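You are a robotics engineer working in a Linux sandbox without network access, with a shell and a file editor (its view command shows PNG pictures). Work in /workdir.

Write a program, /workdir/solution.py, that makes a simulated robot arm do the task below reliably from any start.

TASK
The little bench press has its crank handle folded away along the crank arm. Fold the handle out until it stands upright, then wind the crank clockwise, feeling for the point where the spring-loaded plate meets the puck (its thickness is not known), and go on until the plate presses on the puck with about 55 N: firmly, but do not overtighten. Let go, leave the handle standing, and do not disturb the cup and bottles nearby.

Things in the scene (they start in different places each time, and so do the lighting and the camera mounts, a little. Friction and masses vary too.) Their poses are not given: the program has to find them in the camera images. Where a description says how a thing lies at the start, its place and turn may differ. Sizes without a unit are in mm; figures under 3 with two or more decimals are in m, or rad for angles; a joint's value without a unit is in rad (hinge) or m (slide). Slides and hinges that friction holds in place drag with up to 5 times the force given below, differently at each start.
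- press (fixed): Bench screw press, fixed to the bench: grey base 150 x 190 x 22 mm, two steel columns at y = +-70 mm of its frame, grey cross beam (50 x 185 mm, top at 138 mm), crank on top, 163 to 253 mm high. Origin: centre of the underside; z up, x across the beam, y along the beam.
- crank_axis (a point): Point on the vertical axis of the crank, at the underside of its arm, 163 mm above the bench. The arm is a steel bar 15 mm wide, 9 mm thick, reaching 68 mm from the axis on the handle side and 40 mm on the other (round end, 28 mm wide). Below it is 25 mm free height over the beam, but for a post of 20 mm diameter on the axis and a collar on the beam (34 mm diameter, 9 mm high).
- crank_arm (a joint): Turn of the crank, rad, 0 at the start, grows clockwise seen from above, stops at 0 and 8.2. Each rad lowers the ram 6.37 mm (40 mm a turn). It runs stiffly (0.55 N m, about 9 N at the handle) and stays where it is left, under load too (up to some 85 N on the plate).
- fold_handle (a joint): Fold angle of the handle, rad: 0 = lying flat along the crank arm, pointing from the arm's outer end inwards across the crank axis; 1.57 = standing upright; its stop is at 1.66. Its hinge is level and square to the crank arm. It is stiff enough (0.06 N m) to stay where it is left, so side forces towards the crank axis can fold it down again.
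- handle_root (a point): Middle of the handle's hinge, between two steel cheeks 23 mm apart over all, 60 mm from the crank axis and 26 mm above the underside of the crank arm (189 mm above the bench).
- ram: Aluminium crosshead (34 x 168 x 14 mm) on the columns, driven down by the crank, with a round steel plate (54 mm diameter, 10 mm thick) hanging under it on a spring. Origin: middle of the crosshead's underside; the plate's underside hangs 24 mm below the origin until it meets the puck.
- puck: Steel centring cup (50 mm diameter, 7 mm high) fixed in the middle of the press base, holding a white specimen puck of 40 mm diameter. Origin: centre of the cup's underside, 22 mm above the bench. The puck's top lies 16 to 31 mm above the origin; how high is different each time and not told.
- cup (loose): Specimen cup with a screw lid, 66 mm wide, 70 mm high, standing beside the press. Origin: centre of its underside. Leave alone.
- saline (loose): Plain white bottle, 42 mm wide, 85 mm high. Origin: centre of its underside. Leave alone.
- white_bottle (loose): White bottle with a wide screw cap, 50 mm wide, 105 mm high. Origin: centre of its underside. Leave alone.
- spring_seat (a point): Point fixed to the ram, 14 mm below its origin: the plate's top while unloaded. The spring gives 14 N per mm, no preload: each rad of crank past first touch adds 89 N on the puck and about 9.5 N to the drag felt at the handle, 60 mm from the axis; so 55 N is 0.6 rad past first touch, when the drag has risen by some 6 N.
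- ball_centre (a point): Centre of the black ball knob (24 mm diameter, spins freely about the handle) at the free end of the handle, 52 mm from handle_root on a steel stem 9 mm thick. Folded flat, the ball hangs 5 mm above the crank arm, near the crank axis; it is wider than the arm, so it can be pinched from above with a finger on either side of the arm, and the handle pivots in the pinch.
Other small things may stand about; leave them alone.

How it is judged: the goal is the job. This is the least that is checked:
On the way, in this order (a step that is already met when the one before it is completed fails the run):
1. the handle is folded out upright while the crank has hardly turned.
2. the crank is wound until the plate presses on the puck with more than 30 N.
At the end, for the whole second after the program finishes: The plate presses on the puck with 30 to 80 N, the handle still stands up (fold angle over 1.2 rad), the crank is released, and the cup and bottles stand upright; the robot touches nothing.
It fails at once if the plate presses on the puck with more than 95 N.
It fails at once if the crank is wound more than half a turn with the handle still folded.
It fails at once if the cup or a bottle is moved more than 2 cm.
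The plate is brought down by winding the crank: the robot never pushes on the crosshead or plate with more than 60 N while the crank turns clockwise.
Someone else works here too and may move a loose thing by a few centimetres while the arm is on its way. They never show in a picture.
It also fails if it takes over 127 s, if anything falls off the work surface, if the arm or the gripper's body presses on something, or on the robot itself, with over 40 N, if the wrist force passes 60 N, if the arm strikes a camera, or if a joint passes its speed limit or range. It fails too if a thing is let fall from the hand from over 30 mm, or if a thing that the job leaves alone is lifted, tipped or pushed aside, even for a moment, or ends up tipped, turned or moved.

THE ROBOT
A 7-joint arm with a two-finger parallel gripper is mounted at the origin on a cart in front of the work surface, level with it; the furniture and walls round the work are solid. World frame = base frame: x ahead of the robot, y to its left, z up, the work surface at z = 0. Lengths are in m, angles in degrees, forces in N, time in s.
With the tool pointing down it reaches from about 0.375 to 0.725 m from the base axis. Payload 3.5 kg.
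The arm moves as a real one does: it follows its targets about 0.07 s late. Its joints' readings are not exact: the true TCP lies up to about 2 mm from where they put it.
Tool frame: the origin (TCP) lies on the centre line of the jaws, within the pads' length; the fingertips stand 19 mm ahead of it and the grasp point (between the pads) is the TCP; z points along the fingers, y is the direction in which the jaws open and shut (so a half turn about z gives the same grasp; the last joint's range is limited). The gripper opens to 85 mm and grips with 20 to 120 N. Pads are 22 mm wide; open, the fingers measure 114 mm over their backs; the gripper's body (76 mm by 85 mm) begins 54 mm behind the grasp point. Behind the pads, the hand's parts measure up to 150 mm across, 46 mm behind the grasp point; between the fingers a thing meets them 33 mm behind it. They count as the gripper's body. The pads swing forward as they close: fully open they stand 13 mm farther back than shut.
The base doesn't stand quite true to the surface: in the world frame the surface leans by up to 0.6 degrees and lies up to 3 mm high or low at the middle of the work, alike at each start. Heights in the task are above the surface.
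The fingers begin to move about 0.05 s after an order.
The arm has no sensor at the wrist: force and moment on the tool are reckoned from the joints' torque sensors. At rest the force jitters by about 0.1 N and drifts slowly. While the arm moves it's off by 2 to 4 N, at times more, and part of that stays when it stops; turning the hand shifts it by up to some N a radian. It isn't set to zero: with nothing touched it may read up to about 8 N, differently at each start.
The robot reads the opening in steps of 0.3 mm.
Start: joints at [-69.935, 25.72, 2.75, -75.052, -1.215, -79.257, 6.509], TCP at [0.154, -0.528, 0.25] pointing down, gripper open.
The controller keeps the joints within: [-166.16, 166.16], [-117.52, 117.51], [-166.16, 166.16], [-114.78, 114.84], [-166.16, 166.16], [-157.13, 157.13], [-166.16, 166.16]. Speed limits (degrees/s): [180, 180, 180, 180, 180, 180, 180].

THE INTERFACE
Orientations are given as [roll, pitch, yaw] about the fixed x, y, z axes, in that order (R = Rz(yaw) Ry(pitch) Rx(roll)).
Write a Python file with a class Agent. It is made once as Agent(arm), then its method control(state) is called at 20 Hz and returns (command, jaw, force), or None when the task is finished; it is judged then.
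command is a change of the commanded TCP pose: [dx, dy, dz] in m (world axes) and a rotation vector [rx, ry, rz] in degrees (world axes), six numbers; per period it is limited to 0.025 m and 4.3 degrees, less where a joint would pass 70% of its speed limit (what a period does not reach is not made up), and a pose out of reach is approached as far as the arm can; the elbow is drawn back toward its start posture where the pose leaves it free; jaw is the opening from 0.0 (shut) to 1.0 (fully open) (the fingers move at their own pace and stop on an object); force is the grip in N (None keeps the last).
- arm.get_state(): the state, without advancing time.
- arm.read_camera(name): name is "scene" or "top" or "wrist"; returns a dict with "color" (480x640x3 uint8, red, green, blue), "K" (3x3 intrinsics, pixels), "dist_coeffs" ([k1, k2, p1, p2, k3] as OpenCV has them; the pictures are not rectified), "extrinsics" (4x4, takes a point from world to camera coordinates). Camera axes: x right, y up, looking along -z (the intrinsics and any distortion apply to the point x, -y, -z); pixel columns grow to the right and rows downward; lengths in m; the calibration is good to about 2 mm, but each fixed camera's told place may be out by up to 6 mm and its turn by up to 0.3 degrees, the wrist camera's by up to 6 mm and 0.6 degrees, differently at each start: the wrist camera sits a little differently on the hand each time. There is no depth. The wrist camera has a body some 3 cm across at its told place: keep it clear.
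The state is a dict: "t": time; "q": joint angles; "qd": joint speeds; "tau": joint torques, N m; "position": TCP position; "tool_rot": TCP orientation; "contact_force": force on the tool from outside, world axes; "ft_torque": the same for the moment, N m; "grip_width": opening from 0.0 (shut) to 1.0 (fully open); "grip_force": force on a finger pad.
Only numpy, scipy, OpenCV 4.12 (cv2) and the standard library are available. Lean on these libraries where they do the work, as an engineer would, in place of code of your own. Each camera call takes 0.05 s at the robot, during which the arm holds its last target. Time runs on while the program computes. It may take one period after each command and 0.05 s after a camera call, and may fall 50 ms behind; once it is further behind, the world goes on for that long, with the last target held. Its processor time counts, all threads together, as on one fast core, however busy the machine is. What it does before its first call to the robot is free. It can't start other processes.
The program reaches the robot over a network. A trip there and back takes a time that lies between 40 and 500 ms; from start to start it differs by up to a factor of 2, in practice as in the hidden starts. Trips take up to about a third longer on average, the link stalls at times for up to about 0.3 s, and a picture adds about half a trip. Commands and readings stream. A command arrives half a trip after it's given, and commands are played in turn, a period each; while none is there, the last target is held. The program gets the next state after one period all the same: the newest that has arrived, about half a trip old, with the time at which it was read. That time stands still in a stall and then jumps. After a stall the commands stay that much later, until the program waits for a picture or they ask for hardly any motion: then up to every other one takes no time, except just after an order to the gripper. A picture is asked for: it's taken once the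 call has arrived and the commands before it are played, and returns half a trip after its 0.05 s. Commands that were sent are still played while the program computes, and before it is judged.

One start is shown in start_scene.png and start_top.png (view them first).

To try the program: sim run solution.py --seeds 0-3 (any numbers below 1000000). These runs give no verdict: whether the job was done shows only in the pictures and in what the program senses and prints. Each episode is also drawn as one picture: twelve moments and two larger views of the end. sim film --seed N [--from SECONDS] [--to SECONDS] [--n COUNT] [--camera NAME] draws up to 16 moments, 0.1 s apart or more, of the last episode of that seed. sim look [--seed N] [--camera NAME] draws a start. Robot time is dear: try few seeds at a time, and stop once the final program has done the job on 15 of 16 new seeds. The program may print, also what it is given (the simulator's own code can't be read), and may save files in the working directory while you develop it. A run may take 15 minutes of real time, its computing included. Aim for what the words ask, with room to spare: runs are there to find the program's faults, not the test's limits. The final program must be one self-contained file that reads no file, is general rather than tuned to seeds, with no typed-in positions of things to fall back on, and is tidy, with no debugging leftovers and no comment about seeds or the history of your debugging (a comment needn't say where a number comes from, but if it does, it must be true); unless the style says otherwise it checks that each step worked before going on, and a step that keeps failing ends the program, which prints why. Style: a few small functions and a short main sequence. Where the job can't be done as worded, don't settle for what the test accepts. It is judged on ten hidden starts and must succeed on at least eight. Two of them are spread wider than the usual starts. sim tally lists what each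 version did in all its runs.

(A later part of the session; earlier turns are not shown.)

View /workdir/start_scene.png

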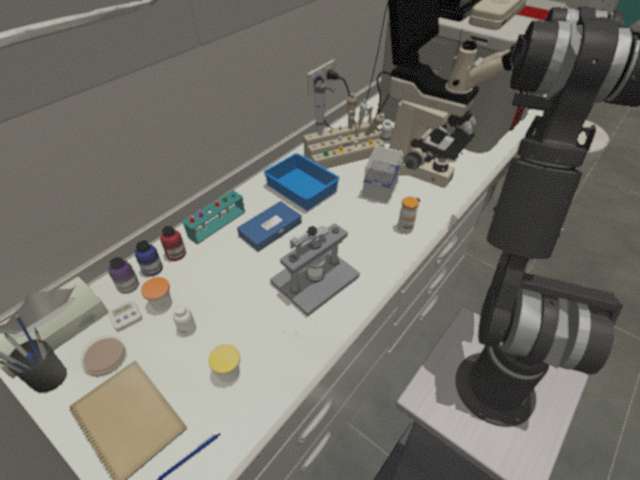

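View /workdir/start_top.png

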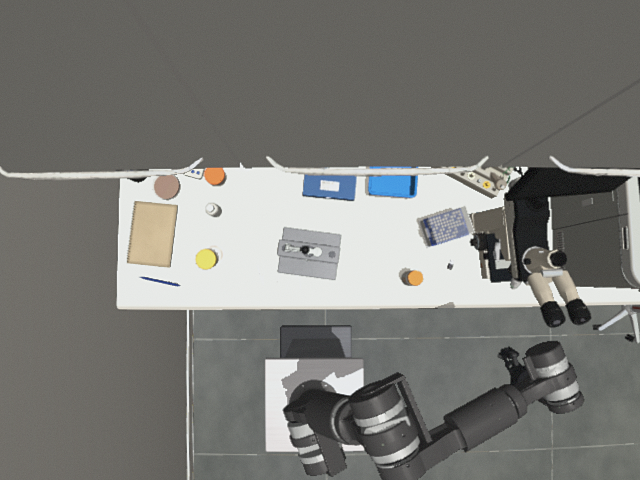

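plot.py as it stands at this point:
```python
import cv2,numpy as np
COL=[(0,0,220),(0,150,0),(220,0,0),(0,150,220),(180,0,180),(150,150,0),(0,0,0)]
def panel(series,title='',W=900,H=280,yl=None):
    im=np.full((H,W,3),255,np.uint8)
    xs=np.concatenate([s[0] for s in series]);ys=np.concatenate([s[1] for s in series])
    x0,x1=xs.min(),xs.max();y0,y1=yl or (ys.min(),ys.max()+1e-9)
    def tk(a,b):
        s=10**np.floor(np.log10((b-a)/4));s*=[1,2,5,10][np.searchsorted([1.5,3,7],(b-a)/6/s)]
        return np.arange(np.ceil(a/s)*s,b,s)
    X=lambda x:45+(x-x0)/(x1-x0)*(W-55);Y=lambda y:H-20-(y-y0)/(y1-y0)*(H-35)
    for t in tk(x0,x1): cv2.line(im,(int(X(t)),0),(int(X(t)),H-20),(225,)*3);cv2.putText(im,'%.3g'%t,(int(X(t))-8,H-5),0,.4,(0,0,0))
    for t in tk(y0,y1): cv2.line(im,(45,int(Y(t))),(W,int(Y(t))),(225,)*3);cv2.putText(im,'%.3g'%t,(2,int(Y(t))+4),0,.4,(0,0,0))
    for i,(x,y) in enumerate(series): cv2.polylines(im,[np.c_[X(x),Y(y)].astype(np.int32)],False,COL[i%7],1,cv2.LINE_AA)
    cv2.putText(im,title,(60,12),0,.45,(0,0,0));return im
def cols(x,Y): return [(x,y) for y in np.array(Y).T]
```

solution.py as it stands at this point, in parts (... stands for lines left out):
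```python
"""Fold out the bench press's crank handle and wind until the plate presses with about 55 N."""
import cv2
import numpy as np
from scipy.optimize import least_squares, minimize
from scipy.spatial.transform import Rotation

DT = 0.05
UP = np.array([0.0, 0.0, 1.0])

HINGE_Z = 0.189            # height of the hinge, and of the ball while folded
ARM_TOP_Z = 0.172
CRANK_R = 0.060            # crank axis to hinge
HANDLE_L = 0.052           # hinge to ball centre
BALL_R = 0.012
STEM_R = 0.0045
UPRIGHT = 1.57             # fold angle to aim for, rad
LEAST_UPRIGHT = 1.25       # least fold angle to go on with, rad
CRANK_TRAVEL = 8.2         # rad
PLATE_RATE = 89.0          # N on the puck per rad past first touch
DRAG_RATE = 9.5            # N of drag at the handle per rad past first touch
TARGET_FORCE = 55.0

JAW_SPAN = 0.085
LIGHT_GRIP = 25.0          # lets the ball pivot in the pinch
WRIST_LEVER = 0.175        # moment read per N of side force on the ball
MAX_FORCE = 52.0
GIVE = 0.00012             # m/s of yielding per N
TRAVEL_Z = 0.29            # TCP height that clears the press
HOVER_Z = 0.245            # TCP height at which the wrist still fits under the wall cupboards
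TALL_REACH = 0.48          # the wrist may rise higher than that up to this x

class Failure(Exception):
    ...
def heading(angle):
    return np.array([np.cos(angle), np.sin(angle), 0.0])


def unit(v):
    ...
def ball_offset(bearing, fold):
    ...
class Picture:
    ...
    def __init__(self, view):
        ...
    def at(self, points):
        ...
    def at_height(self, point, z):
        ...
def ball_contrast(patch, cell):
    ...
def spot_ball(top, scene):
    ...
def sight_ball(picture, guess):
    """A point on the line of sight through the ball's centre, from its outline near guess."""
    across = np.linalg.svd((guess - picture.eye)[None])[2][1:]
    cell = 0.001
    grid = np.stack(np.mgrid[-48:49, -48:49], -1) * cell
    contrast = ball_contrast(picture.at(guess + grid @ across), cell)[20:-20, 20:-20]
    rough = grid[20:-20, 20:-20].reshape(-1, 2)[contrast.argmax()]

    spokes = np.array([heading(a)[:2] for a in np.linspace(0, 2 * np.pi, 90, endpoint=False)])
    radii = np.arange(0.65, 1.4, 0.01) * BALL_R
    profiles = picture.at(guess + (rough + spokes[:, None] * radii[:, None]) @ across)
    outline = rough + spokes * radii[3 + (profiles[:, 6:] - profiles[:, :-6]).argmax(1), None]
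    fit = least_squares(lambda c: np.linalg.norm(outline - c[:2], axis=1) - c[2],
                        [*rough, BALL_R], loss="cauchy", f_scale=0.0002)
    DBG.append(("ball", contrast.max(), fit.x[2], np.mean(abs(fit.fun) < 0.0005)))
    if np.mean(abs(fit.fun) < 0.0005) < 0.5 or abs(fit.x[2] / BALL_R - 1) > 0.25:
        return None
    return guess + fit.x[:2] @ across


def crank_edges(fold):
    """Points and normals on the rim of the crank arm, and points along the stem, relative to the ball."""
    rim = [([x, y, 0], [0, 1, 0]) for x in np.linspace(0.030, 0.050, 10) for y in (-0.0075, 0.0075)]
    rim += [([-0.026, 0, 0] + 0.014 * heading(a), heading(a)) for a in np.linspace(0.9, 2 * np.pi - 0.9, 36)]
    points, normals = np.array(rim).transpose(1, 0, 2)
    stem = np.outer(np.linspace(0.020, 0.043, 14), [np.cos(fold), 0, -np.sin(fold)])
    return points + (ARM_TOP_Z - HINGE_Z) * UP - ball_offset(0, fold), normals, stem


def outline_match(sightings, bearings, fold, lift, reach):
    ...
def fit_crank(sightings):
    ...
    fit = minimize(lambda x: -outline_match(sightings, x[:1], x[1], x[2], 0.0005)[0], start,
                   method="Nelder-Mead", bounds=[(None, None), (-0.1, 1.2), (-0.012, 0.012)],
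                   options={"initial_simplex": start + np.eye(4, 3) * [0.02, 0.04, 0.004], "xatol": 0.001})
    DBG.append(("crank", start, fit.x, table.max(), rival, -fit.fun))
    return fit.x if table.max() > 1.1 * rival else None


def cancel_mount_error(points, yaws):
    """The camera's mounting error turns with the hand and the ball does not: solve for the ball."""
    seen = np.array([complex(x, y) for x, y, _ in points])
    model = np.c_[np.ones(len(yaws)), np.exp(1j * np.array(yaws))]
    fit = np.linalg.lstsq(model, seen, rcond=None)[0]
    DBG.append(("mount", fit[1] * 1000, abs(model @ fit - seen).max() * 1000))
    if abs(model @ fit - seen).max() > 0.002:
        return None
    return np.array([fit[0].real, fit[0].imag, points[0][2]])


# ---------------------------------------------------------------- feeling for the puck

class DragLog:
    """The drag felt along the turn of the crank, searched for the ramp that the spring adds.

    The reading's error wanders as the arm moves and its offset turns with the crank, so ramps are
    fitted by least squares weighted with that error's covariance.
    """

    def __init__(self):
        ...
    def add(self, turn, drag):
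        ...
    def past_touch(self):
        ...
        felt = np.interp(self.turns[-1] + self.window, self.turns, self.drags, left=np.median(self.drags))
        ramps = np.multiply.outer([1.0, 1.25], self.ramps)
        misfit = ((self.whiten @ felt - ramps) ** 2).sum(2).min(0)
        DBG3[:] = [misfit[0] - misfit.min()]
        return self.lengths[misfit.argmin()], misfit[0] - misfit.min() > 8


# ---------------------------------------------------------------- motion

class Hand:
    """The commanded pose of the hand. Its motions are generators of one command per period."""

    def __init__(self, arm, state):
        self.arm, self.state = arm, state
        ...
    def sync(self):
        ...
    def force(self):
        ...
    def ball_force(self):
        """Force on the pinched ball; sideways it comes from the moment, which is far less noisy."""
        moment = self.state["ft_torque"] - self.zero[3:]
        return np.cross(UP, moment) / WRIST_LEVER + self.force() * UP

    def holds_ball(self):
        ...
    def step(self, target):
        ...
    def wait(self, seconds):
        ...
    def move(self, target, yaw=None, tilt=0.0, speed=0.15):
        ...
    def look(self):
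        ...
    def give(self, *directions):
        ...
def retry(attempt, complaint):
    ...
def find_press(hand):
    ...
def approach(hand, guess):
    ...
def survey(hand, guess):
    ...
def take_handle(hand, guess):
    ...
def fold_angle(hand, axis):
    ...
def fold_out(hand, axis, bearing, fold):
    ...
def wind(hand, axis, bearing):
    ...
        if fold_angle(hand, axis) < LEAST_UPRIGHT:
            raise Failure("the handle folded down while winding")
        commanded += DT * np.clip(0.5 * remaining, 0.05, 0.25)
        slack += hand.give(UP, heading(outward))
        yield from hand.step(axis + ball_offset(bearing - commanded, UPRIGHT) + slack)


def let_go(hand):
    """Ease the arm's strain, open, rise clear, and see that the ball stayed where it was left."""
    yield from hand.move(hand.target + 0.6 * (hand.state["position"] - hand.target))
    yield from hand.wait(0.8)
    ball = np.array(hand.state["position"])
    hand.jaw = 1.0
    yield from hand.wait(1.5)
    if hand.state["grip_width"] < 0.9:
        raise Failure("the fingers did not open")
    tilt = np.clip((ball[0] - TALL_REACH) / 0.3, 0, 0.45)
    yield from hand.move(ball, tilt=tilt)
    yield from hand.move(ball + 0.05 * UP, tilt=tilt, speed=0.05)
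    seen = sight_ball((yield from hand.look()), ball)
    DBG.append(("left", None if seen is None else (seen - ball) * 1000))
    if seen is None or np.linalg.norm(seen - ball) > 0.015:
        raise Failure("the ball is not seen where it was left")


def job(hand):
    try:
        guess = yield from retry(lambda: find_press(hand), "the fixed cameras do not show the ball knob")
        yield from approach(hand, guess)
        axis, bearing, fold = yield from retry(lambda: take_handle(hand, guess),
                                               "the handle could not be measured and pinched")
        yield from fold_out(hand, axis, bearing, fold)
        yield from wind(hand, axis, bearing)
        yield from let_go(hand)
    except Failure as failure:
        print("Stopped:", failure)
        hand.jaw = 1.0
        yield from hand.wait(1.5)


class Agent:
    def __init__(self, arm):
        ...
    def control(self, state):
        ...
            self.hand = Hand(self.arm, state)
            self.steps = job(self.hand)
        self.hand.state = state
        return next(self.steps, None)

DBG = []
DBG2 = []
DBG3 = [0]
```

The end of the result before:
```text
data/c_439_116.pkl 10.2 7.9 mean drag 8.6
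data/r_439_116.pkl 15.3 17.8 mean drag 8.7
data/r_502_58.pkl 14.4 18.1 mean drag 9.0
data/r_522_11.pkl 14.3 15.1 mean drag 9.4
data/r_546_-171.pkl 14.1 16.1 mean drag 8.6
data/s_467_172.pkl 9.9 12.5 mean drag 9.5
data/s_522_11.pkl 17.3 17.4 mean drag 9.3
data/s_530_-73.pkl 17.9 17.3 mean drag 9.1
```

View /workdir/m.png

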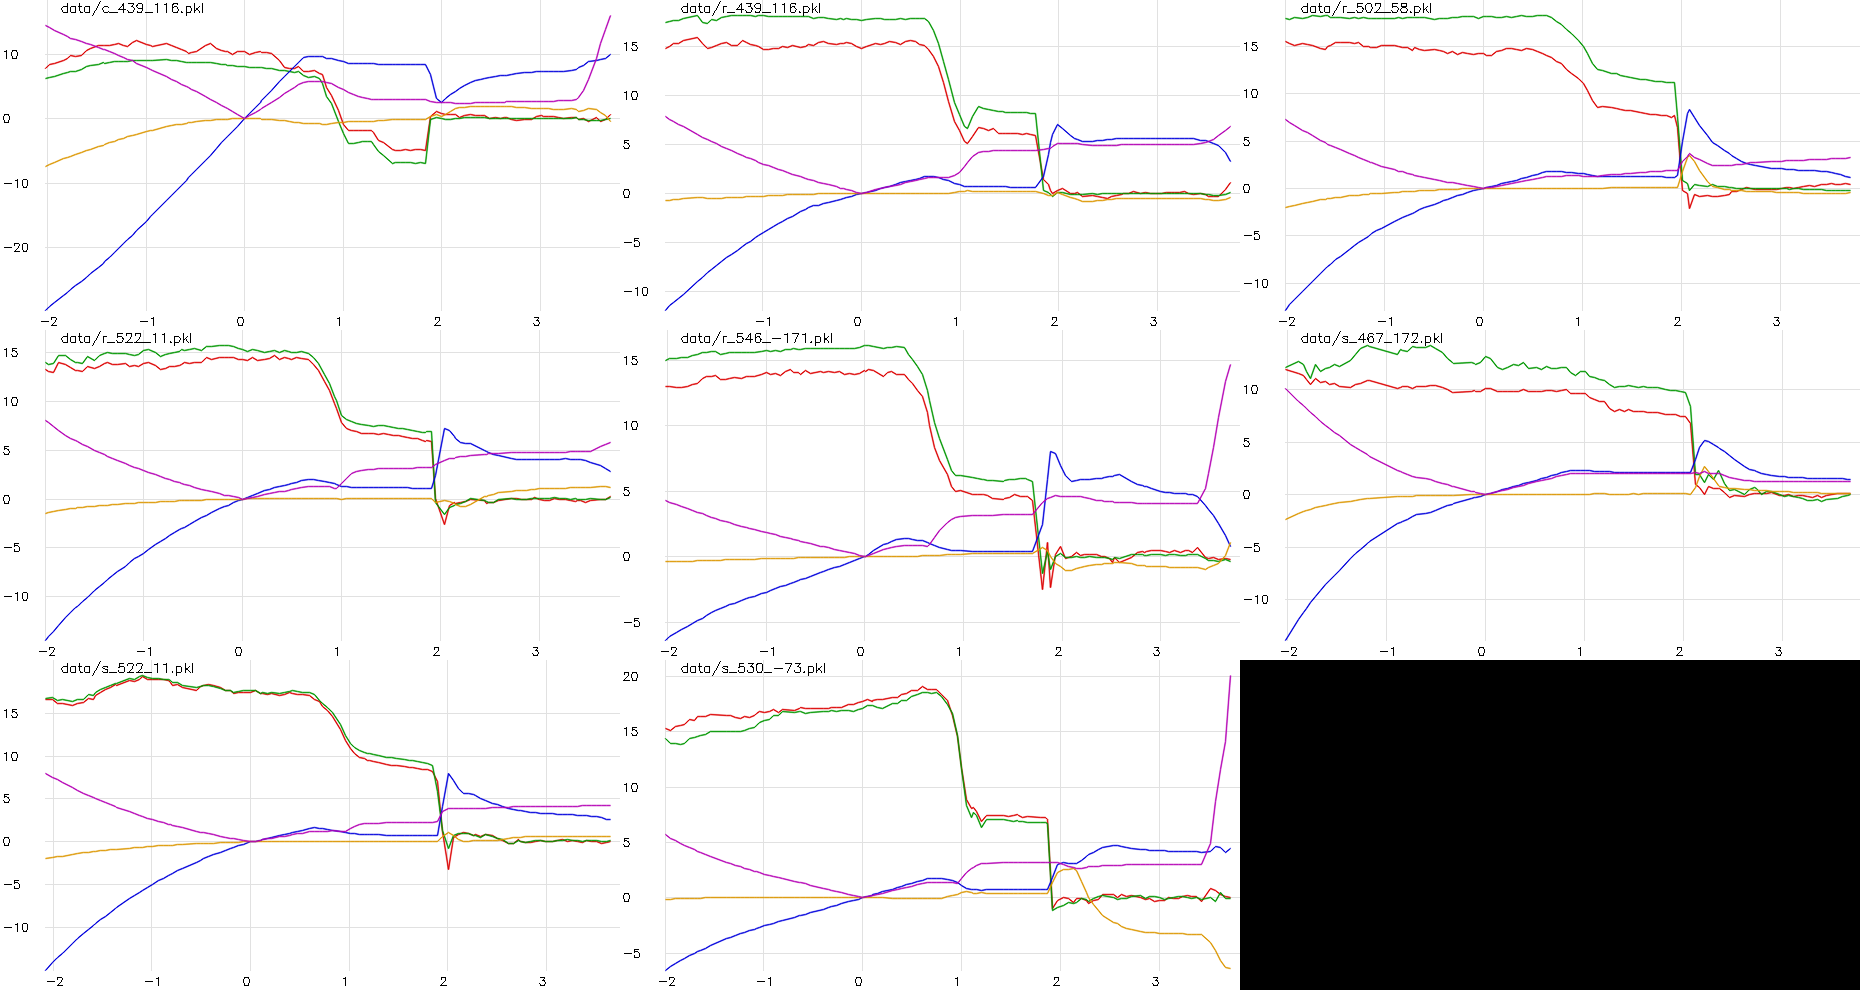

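```bash
cd /workdir; cat > an7.py <<'E'
from plot import *
import pickle,sys
np.set_printoptions(precision=2,suppress=True,linewidth=200)
C=[];AC=[]
for f in sys.argv[1:]:
    log,pics,D,W=pickle.load(open(f,'rb'));W=np.array(W)
    L=[l for l in log if l['tag']=='wind'][:len(W)];W=W[:len(L)];g=lambda k:np.array([l[k] for l in L])
    F=g('contact_force')-g('zero');r=g('position')-W[:,5:8];th=np.unwrap(np.arctan2(r[:,1],r[:,0]));tn=np.c_[-np.sin(th),np.cos(th),0*th]
    M=g('ft_torque')-g('zm');Fm=np.c_[-M[:,1],M[:,0],0*th]/.175
    t0={'s_467':9,'s_530':5.76,'c_439':9}.get(f[5:10],W[-1,4])
    x=np.maximum.accumulate(W[:,2]);a=np.arange(.1,x[-1],.02);T=np.interp(a,x,th);ramp=9.5*np.maximum(a-t0,0)
    y=np.interp(a,x,(F*tn).sum(1))-ramp;ym=np.interp(a,x,(Fm*tn).sum(1))-ramp
    A=np.c_[a*0+1,np.cos(T),np.sin(T)];c=np.linalg.lstsq(A,y,rcond=None)[0];e=y-A@c
    em=ym-A@np.linalg.lstsq(A,ym,rcond=None)[0]
    ac=np.array([(e[k:]*e[:len(e)-k]).mean() for k in(0,1,2,4,8,12,16,25,40,60)]);AC.append(ac);print(f,c,ac,'sd F,M,avg',np.array([e.std(),em.std(),((e+em)/2).std()]))
    C.append(panel([(T,y),(T,A@c),(T,ym)],f,620,330,(3,15)))
print(np.mean(AC,0))
while len(C)%3:C.append(C[0]*0)
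cv2.imwrite('m.png',np.vstack([np.hstack(C[i:i+3]) for i in range(0,len(C),3)]))
E
python3 an7.py data/[crs]_*
```

View /workdir/m.png

```text
data/c_439_116.pkl [9.86 2.08 0.94] [ 1.12  1.04  0.94  0.8   0.44  0.15 -0.   -0.31 -0.32 -0.54] sd F,M,avg [1.06 0.18 0.54]
data/r_439_116.pkl [10.04  3.27  2.29] [ 1.8   1.72  1.64  1.48  1.16  0.86  0.58  0.01 -0.25 -0.73] sd F,M,avg [1.34 0.68 0.77]
data/r_502_58.pkl [ 8.91  0.27 -0.41] [ 0.51  0.45  0.38  0.24  0.07  0.05  0.07 -0.1  -0.15  0.03] sd F,M,avg [0.71 0.54 0.42]
data/r_522_11.pkl [ 9.16 -0.48 -0.64] [ 0.53  0.47  0.39  0.25  0.06  0.04 -0.04 -0.22 -0.05  0.09] sd F,M,avg [0.73 0.81 0.75]
data/r_546_-171.pkl [9.53 2.4  0.87] [ 0.78  0.72  0.63  0.5   0.37  0.25  0.14  0.04 -0.09 -0.23] sd F,M,avg [0.88 0.45 0.56]
data/s_467_172.pkl [ 9.28 -0.46  0.35] [ 0.61  0.56  0.5   0.4   0.2   0.02 -0.07 -0.06  0.   -0.17] sd F,M,avg [0.78 1.33 1.  ]
data/s_522_11.pkl [ 9.42 -0.71 -0.14] [ 0.82  0.76  0.66  0.46  0.2   0.08 -0.06 -0.38 -0.07  0.06] sd F,M,avg [0.91 0.91 0.89]
data/s_530_-73.pkl [8.94 0.48 1.02] [ 0.82  0.75  0.67  0.54  0.36  0.23  0.17  0.14 -0.11 -0.25] sd F,M,avg [0.9  0.86 0.81]
[ 0.87  0.81  0.73  0.58  0.36  0.21  0.1  -0.11 -0.13 -0.22]
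```

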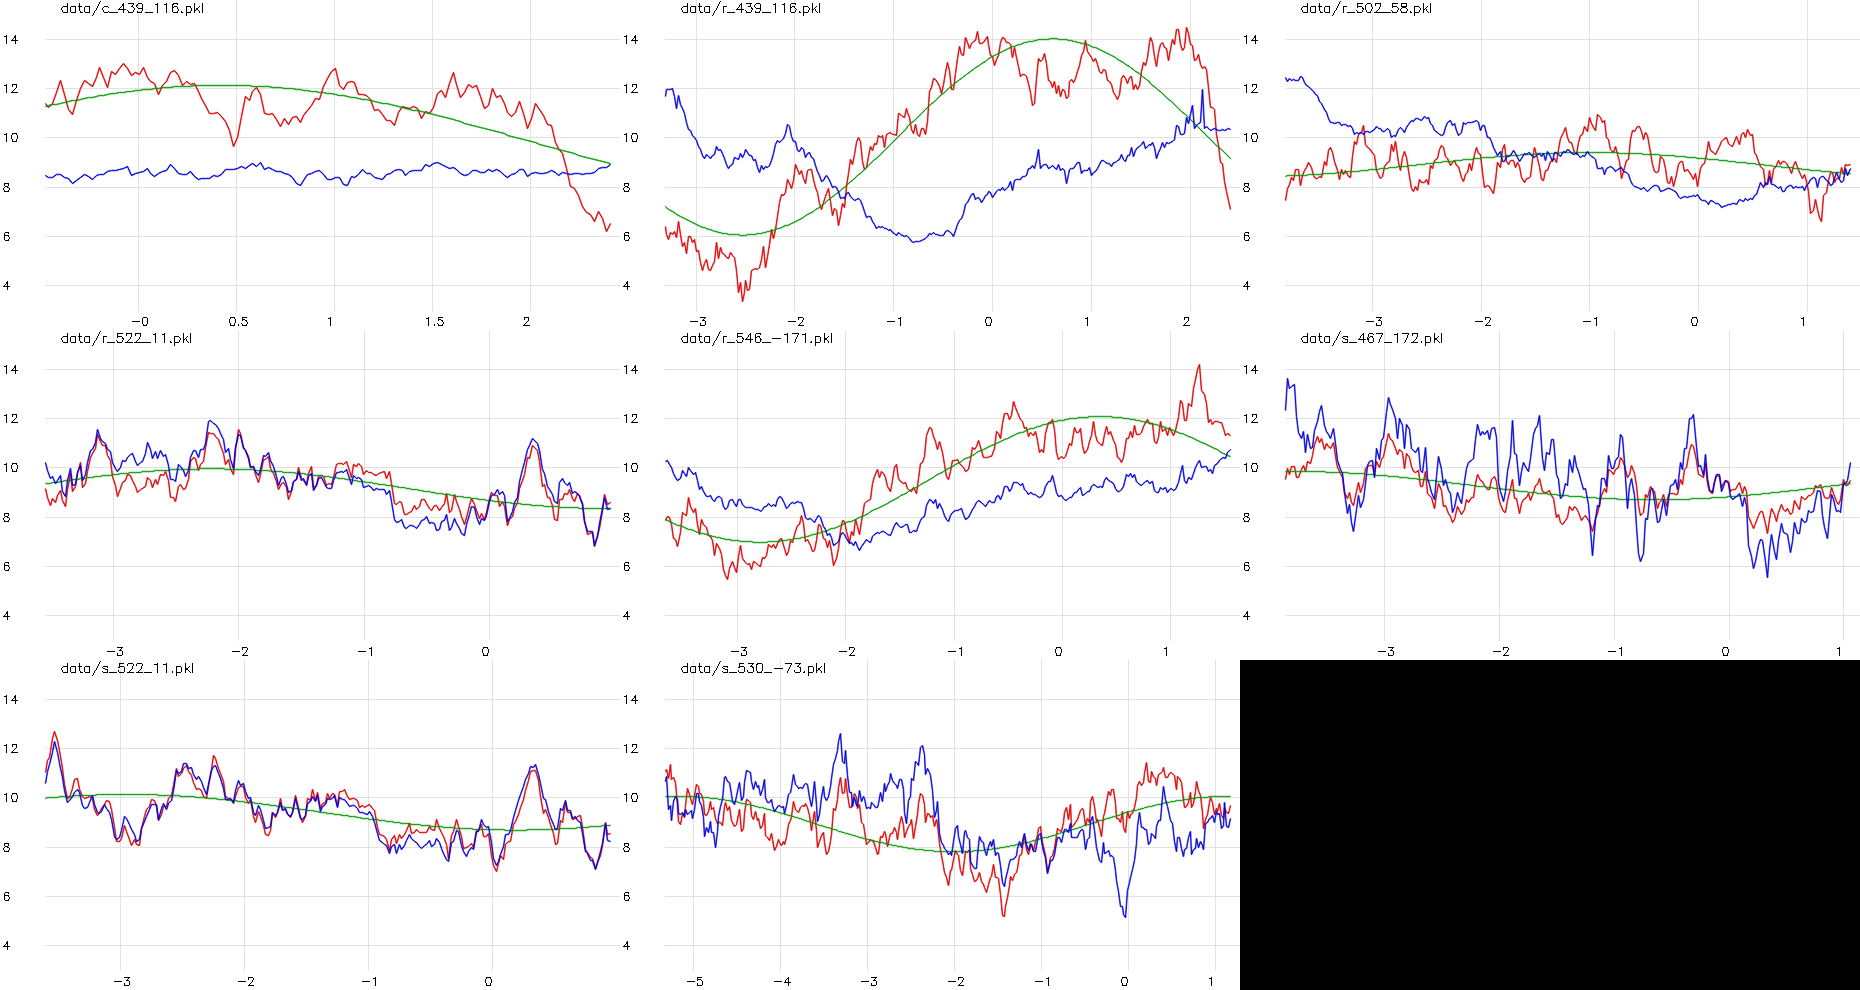

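```bash
cd /workdir; cat > mc2.py <<'E'
import os;os.environ['OMP_NUM_THREADS']='1';os.environ['OPENBLAS_NUM_THREADS']='1'
import numpy as np,sys
from scipy.linalg import cholesky,solve_triangular
from multiprocessing import Pool
h=.04
def est(S):
    x,s,y=np.array(S[-170:]).T;i=np.arange(len(x));d=x[:,None]-x;ss=np.outer(s,s)
    K=100*ss+1+3*np.cos(d)+.3*(1+ss)*np.exp(-2*d**2)+.7*np.exp(-abs(i[:,None]-i)*h/.18)+.05*np.eye(len(x))
    c=x.max()-np.arange(0,1.2,.02)
    r=solve_triangular(cholesky(K,lower=True),y[:,None]-10.5*np.maximum(x[:,None]-c,0),lower=True)
    return c[(r**2).sum(0).argmin()]
def run(a):
    seed,sig,need,feel,back=a;g=np.random.default_rng(seed);t0=g.uniform(4,6.4);k=g.uniform(9,12)
    def sm(sd): 
        w=g.normal(size=12)*1.8;p=g.uniform(0,7,12);return lambda x:sd*np.cos(w*x+p).sum()/6**.5
    A,B=sm(.5),sm(.7);amp=g.normal()*2;ph=g.uniform(0,7);st=[0.,0.];S=[];rho=np.exp(-h/.16)
    def step(s):
        st[0]+=s*h;x=st[0];st[1]=rho*st[1]+sig*np.sqrt(1-rho**2)*g.normal()
        S.append((x,s,9*s+st[1]+A(x)+s*B(x)+amp*np.cos(x+ph)+k*max(x-t0,0)))
    for _ in range(12):step(1)
    touch=st[0];prev=-9;n=0;trips=0;mx=0
    while True:
        while st[0]<touch+(.6 if n>=need else feel): step(1);touch=est(S)
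        mx=max(mx,st[0])
        if abs(touch-prev)>.25: n=0
        if n>=need: break
        prev=touch;n+=1;trips+=1
        while st[0]>prev-back: step(-1)
        touch=est(S)
    return 89*(st[0]-t0),89*(mx-t0),trips
if __name__=='__main__':
  with Pool(4) as p:
    for cfg in[(0,.6,.4),(1,.55,.4),(2,.55,.4),(2,.6,.4),(2,.6,.25),(3,.55,.4)]:
        for sig in(.6,1.):
            R=np.array(p.map(run,[(s,sig,*cfg) for s in range(300)]));F=R[:,0]
            print(cfg,sig,'lo %.1f hi %.1f >95 %.1f sd %.1f med %.0f'%(100*(F<30).mean(),100*(F>80).mean(),100*(R[:,1]>95).mean(),F[F>0].std(),np.median(F)),'trips',np.bincount(R[:,2].astype(int)),flush=True)
E
time python3 mc2.py
```

```text
(0, 0.6, 0.4) 0.6 lo 9.3 hi 0.3 >95 0.0 sd 8.0 med 55 trips [300]
(0, 0.6, 0.4) 1.0 lo 24.0 hi 1.3 >95 0.0 sd 11.7 med 53 trips [300]
(1, 0.55, 0.4) 0.6 lo 0.0 hi 0.0 >95 0.0 sd 4.1 med 55 trips [  0 266  29   5]
(1, 0.55, 0.4) 1.0 lo 3.0 hi 0.7 >95 0.0 sd 7.4 med 54 trips [  0 201  80  15   4]
(2, 0.55, 0.4) 0.6 lo 0.0 hi 0.0 >95 0.0 sd 3.0 med 54 trips [  0   0 265  31   4]
(2, 0.55, 0.4) 1.0 lo 0.3 hi 1.7 >95 0.0 sd 6.8 med 55 trips [  0   0 191  74  27   7   1]
(2, 0.6, 0.4) 0.6 lo 0.0 hi 0.0 >95 0.0 sd 3.3 med 54 trips [  0   0 266  29   5]
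(2, 0.6, 0.4) 1.0 lo 0.0 hi 0.3 >95 0.0 sd 6.6 med 54 trips [  0   0 210  61  19   5   4   0   1]
(2, 0.6, 0.25) 0.6 lo 0.0 hi 0.3 >95 0.0 sd 3.1 med 54 trips [  0   0 266  30   4]
(2, 0.6, 0.25) 1.0 lo 0.3 hi 0.3 >95 0.3 sd 6.1 med 54 trips [  0   0 216  59  16   4   3   1   0   0   0   0   1]
(3, 0.55, 0.4) 0.6 lo 0.0 hi 0.0 >95 0.0 sd 2.6 med 54 trips [  0   0   0 265  31   4]
(3, 0.55, 0.4) 1.0 lo 0.0 hi 0.3 >95 0.0 sd 5.0 med 54 trips [  0   0   0 188  73  23   8   5   2   1]

real	1m31.824s
user	4m49.562s
sys	0m58.413s
```

```bash
cd /workdir; python3 - <<'E'
s=open('solution.py').read()
a=s.index('def crank_edges');b=s.index('def cancel_mount_error')
s=s[:a]+'''def neck_bearing(sightings):
    """Rough bearing of the crank arm: the side on which the black neck sticks out of the ball."""
    bearings = np.radians(np.arange(0, 360, 3))
    ring = heading(bearings)[:, None] * np.linspace(1.15, 1.3, 4)[:, None] * BALL_R
    brightness = sum(picture.at(ball + ring).mean(1) for picture, ball in sightings)
    return bearings[uniform_filter1d(brightness, 13, mode="wrap").argmin()]


def press_outline():
    """Edge points and normals of the crank arm and of the beam, along which the unwound crank lies."""
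    arm = [([x, y, 0], [0, 1, 0]) for x in np.linspace(0.030, 0.050, 8) for y in (-0.0075, 0.0075)]
    arm += [([-0.026, 0, 0] + 0.014 * heading(a), heading(a)) for a in np.linspace(0.9, 2 * np.pi - 0.9, 36)]
    beam = [([x, y, 0], [0, 1, 0]) for x in np.linspace(-0.085, 0.085, 24) for y in (-0.0245, 0.0245)]
    beam += [([x, y, 0], [1, 0, 0]) for x in (-0.092, 0.092) for y in np.linspace(-0.02, 0.02, 10)]
    points, normals = np.array(arm + beam).transpose(1, 0, 2)
    points[:, 2] = np.repeat([ARM_TOP_Z, BEAM_TOP_Z], [len(arm), len(beam)]) - HINGE_Z
    return points, normals


def outline_match(sightings, outline, bearings, fold, lift, reach):
    """For each bearing, the mean edge strength along the outline of a press hung on the sighted ball."""
    turns = Rotation.from_rotvec(np.outer(bearings, UP)).as_matrix().transpose(0, 2, 1)
    rim, normals = (outline[0] - ball_offset(0, fold)) @ turns, outline[1] @ turns
    stem = np.outer(np.linspace(0.020, 0.043, 10), [np.cos(fold), 0, -np.sin(fold)]) @ turns
    total = 0
    for picture, sighted in sightings:
        ball = picture.at_height(sighted, HINGE_Z + HANDLE_L * np.sin(fold) + lift)
        flank = unit(np.cross(stem, ball - picture.eye))
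        points = ball + np.hstack([rim, stem + STEM_R * flank, stem - STEM_R * flank])
        step = reach * np.hstack([normals, flank, flank])
        edge = abs(picture.at(points + step) - picture.at(points - step))
        total = total + np.tanh(edge / 0.3).mean(1)
    return total / len(sightings)


def fit_crank(sightings):
    """Bearing of the arm, fold angle, and height above the nominal one that fit the pictures best."""
    outline = press_outline()
    bearings = neck_bearing(sightings) + np.radians(np.arange(-25, 25, 1.0))
    poses = [(fold, lift) for fold in np.arange(0, 0.8, 0.04) for lift in np.linspace(-0.012, 0.008, 6)]
    table = np.array([outline_match(sightings, outline, bearings, *pose, 0.001) for pose in poses])
    row, col = np.unravel_index(table.argmax(), table.shape)
    start = np.array([bearings[col], *poses[row]])
    fit = minimize(lambda x: -outline_match(sightings, outline, x[:1], *x[1:], 0.0007)[0], start,
                   method="Nelder-Mead",
                   options={"initial_simplex": start + np.eye(4, 3) * [0.01, 0.03, 0.002], "xatol": 0.001})
    DBG.append(("crank", start, fit.x, table.max(), table.max() / np.median(table), -fit.fun, col - 25))
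    return fit.x if table.max() > 1.3 * np.median(table) else None


'''+s[b:]
s=s.replace("return np.array([np.cos(angle), np.sin(angle), 0.0])","return np.stack([np.cos(angle), np.sin(angle), 0 * angle], -1)")
s=s.replace("spokes = np.array([heading(a)[:2] for a in np.linspace(0, 2 * np.pi, 90, endpoint=False)])","spokes = heading(np.radians(np.arange(0, 360, 4)))[:, :2]")
s=s.replace("from scipy.optimize","from scipy.linalg import cholesky, solve_triangular\nfrom scipy.ndimage import uniform_filter1d\nfrom scipy.optimize").replace("ARM_TOP_Z = 0.172\n","ARM_TOP_Z = 0.172\nBEAM_TOP_Z = 0.138\n")

a=s.index('class DragLog');b=s.index('# ---------------------------------------------------------------- motion')
s=s[:a]+'''def first_touch(samples):
    """Turn at which the spring's ramp sets in, from (direction, turn, drag) samples in the order felt.

    Ramps are fitted by least squares, weighted with the covariance of all else in the reading.
    While there is no ramp, the answer is about the furthest turn reached.
    """
    direction, turn, drag = np.array(samples[-170:]).T
    apart, same_way = turn[:, None] - turn, np.outer(direction, direction)
    path = SAMPLE_STEP * abs(np.subtract.outer(*2 * [np.arange(len(turn))]))
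    covariance = (100 * same_way                                  # the crank's friction
                  + 1 + 3 * np.cos(apart)                         # the force reading's offset
                  + 0.3 * (1 + same_way) * np.exp(-2 * apart ** 2)  # errors that depend on the arm's pose
                  + 0.7 * np.exp(-path / 0.18)                    # the error that wanders as the arm moves
                  + 0.05 * np.eye(len(turn)))
    candidates = np.maximum(turn.max() - np.arange(0, 1.2, 0.01), 0.5)
    residuals = drag[:, None] - DRAG_RATE * np.maximum(turn[:, None] - candidates, 0)
    misfit = (solve_triangular(cholesky(covariance, lower=True), residuals, lower=True) ** 2).sum(0)
    return candidates[misfit.argmin()]


'''+s[b:]
a=s.index('def wind(');b=s.index('def let_go')
s=s[:a]+'''class Crank:
    """The crank as the hand turns it and feels it. Turns are in rad, clockwise from the start.

    The arm is springy and its readings are late, so the turn is taken from the position read,
    not from the one commanded, and the pace drops as a goal comes near.
    """

    def __init__(self, hand, axis, bearing):
        self.hand, self.axis, self.bearing = hand, axis, bearing
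        self.slack = hand.target - axis - ball_offset(bearing, UPRIGHT)
        self.commanded, self.turn, self.touch, self.samples = 0.0, 0.0, 0.5, []

    def step(self, pace):
        """Turn for one period; returns the drag felt."""
        x, y, _ = self.hand.state["position"] - self.axis
        outward = np.arctan2(y, x)
        self.turn += (self.bearing - self.turn - outward + np.pi) % (2 * np.pi) - np.pi
        if self.turn > CRANK_TRAVEL - 0.05 or abs(self.commanded - self.turn) > 0.9:
            raise Failure("the crank will turn no further, and the plate is not pressing as it should")
        if fold_angle(self.hand, self.axis) < LEAST_UPRIGHT:
            raise Failure("the handle folded down while winding")
        drag = self.hand.ball_force() @ heading(outward + np.pi / 2)
        DBG2.append((self.hand.state["t"], self.commanded, self.turn, drag, self.touch, *self.axis, *self.slack))
        self.commanded += pace * DT
        self.slack += self.hand.give(UP, heading(outward))
        yield from self.hand.step(self.axis + ball_offset(self.bearing - self.commanded, UPRIGHT) + self.slack)
        return drag

    def sweep(self, direction, remaining, least_pace):
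        """Turn one way until nothing remains, sampling the drag once the crank slides."""
        mark, felt = self.turn + 0.06 * direction, []
        while remaining() > 0:
            drag = yield from self.step(direction * np.clip(0.5 * remaining(), least_pace, 0.45))
            if direction * (self.turn - mark) > 0:
                felt.append((direction, self.turn, drag))
            if direction * (self.turn - mark) > SAMPLE_STEP:
                self.samples.append(np.mean(felt, 0))
                self.touch = first_touch(self.samples)
                mark, felt = self.turn, []


def wind(crank):
    """Wind on to the target force past the touch felt. One pass can be misled by the reading's
    error, so back off and feel the same stretch again until the passes agree."""
    beyond = TARGET_FORCE / PLATE_RATE - COAST
    agreed, previous = 0, np.inf
    while True:
        yield from crank.sweep(1, lambda: crank.touch + beyond - crank.turn, 0.07)
        agreed = agreed + 1 if abs(crank.touch - previous) < 0.25 else 0
        previous = crank.touch
        DBG.append(("pass", crank.hand.state["t"], crank.touch, crank.turn))
        if agreed == 2 or crank.hand.state["t"] > LAST_PASS_TIME:
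            break
        yield from crank.sweep(-1, lambda: crank.turn - (previous - 0.2), 0.2)
    print(f"Plate met the puck at {crank.touch:.2f} rad (felt on {agreed + 1} passes); "
          f"wound to {crank.turn:.2f} rad.")


'''+s[b:]
s=s.replace("yield from wind(hand, axis, bearing)","yield from wind(Crank(hand, axis, bearing))")
s=s.replace('''        """Force on the pinched ball; sideways it comes from the moment, which is far less noisy."""
        moment = self.state["ft_torque"] - self.zero[3:]
        return np.cross(UP, moment) / WRIST_LEVER + self.force() * UP''','''        """Force on the pinched ball; sideways, the mean of what the force and the moment tell."""
        from_moment = np.cross(UP, self.state["ft_torque"] - self.zero[3:]) / WRIST_LEVER
        return self.force() * [0.5, 0.5, 1.0] + 0.5 * from_moment''')
s=s.replace("TARGET_FORCE = 55.0\n","""TARGET_FORCE = 55.0
SAMPLE_STEP = 0.04         # rad of crank per drag sample
COAST = 0.025              # rad that the crank runs on after the last command
LAST_PASS_TIME = 100.0     # s; no further pass is begun after this
""").replace("DBG3 = [0]\n","")
open('solution.py','w').write(s)
w=open('wrap.txt').read()
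a=w.index("W=np.array(DBG2);m=");b=w.index("            g=DBG[0][1]")
w=w[:a]+"""W=np.array(DBG2);print('turn0 %.3f max turn %.2f'%(W[0,2],W[:,2].max()),'maxgrip',s.hand.grip,'slack',W[-1,8:])
"""+w[b:]
w=w.replace("data/s_","data/t_").replace("if h.state['t']>100","if h.state['t']>114")
open('wrap.txt','w').write(w)
E
cat > t2.py <<'E'
from solution import *
import glob,pickle,time,probe2,sys
np.set_printoptions(precision=4,suppress=True,linewidth=190,legacy='1.25')
ims=[]
for f in sys.argv[1:]:
    log,pics,D,W=pickle.load(open(f,'rb'));b=D[0][1];pics=[p for p in pics if p[0]=='wrist']
    for k in range(0,9 if 'v_' in f else 3,3):
        S=[(v,sight_ball(v,b)) for v in [Picture(p[1]) for p in pics[k:k+3]]]
        t=time.time();fit_crank(S);d=DBG[-1];print(f,d[1:],'%.2fs'%(time.time()-t));a,fo,lift=d[2]
        v,bb=S[k//3];bb=v.at_height(bb,HINGE_Z+HANDLE_L*np.sin(fo)+lift)
        P=bb+Rotation.from_rotvec(a*UP).apply(press_outline()[0]-ball_offset(0,fo))
        im=cv2.resize(v.view['color'][...,::-1],None,fx=1.3,fy=1.3,interpolation=cv2.INTER_CUBIC)
        for u in probe2.project(v.view,np.vstack([P,bb])): cv2.circle(im,tuple((u*1.3+.6).astype(int)),1,(0,0,255),-1)
        ims.append(im[40:540,180:660])
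while len(ims)%4:ims.append(ims[0]*0)
cv2.imwrite('m.png',np.vstack([np.hstack(ims[i:i+4]) for i in range(0,len(ims),4)]))
E
python3 t2.py data/[crsv]_*
```

View /workdir/m.png

```text
data/c_439_116.pkl (array([ 2.4958,  0.04  , -0.004 ]), array([ 2.5051,  0.0513, -0.0037]), 0.5046938, 2.948653, 0.45871126651763916, 2) 0.34s
data/r_439_116.pkl (array([ 2.4958,  0.04  , -0.004 ]), array([ 2.5049,  0.0507, -0.0036]), 0.5037258, 2.9456007, 0.45819830894470215, 2) 0.33s
data/r_502_58.pkl (array([ 1.4835,  0.24  , -0.004 ]), array([ 1.485 ,  0.2477, -0.0023]), 0.5534716, 2.261043, 0.489467978477478, 4) 0.35s
data/r_522_11.pkl (array([ 1.0647,  0.24  , -0.012 ]), array([ 1.0561,  0.2575, -0.0104]), 0.5207371, 2.2812133, 0.45770907402038574, 1) 0.33s
data/r_546_-171.pkl (array([ 1.6406,  0.12  , -0.004 ]), array([ 1.6428,  0.111 , -0.0018]), 0.4799327, 2.8333824, 0.4227757453918457, 1) 0.34s
data/s_467_172.pkl (array([ 1.1519,  0.12  , -0.008 ]), array([ 1.1489,  0.1239, -0.0082]), 0.6419975, 2.5503151, 0.5764744877815247, 0) 0.34s
data/s_522_11.pkl (array([ 1.0647,  0.24  , -0.012 ]), array([ 1.0564,  0.2592, -0.0107]), 0.52013326, 2.2739673, 0.45573997497558594, 1) 0.33s
data/s_530_-73.pkl (array([ 1.2741,  0.04  , -0.004 ]), array([ 1.2704,  0.0331, -0.0031]), 0.59204453, 2.502054, 0.5444735884666443, 1) 0.33s
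data/v_519_41.pkl (array([0.733, 0.2  , 0.   ]), array([ 0.7355,  0.2293, -0.0014]), 0.49604377, 2.2201514, 0.4464336335659027, 0) 0.33s
data/v_519_41.pkl (array([ 0.733,  0.24 , -0.004]), array([ 0.7345,  0.2549, -0.0039]), 0.49654555, 2.2135065, 0.44589924812316895, 0) 0.34s
data/v_519_41.pkl (array([ 0.733,  0.24 , -0.004]), array([ 0.7373,  0.2324, -0.0017]), 0.4945732, 2.2150087, 0.44668492674827576, 0) 0.34s
```

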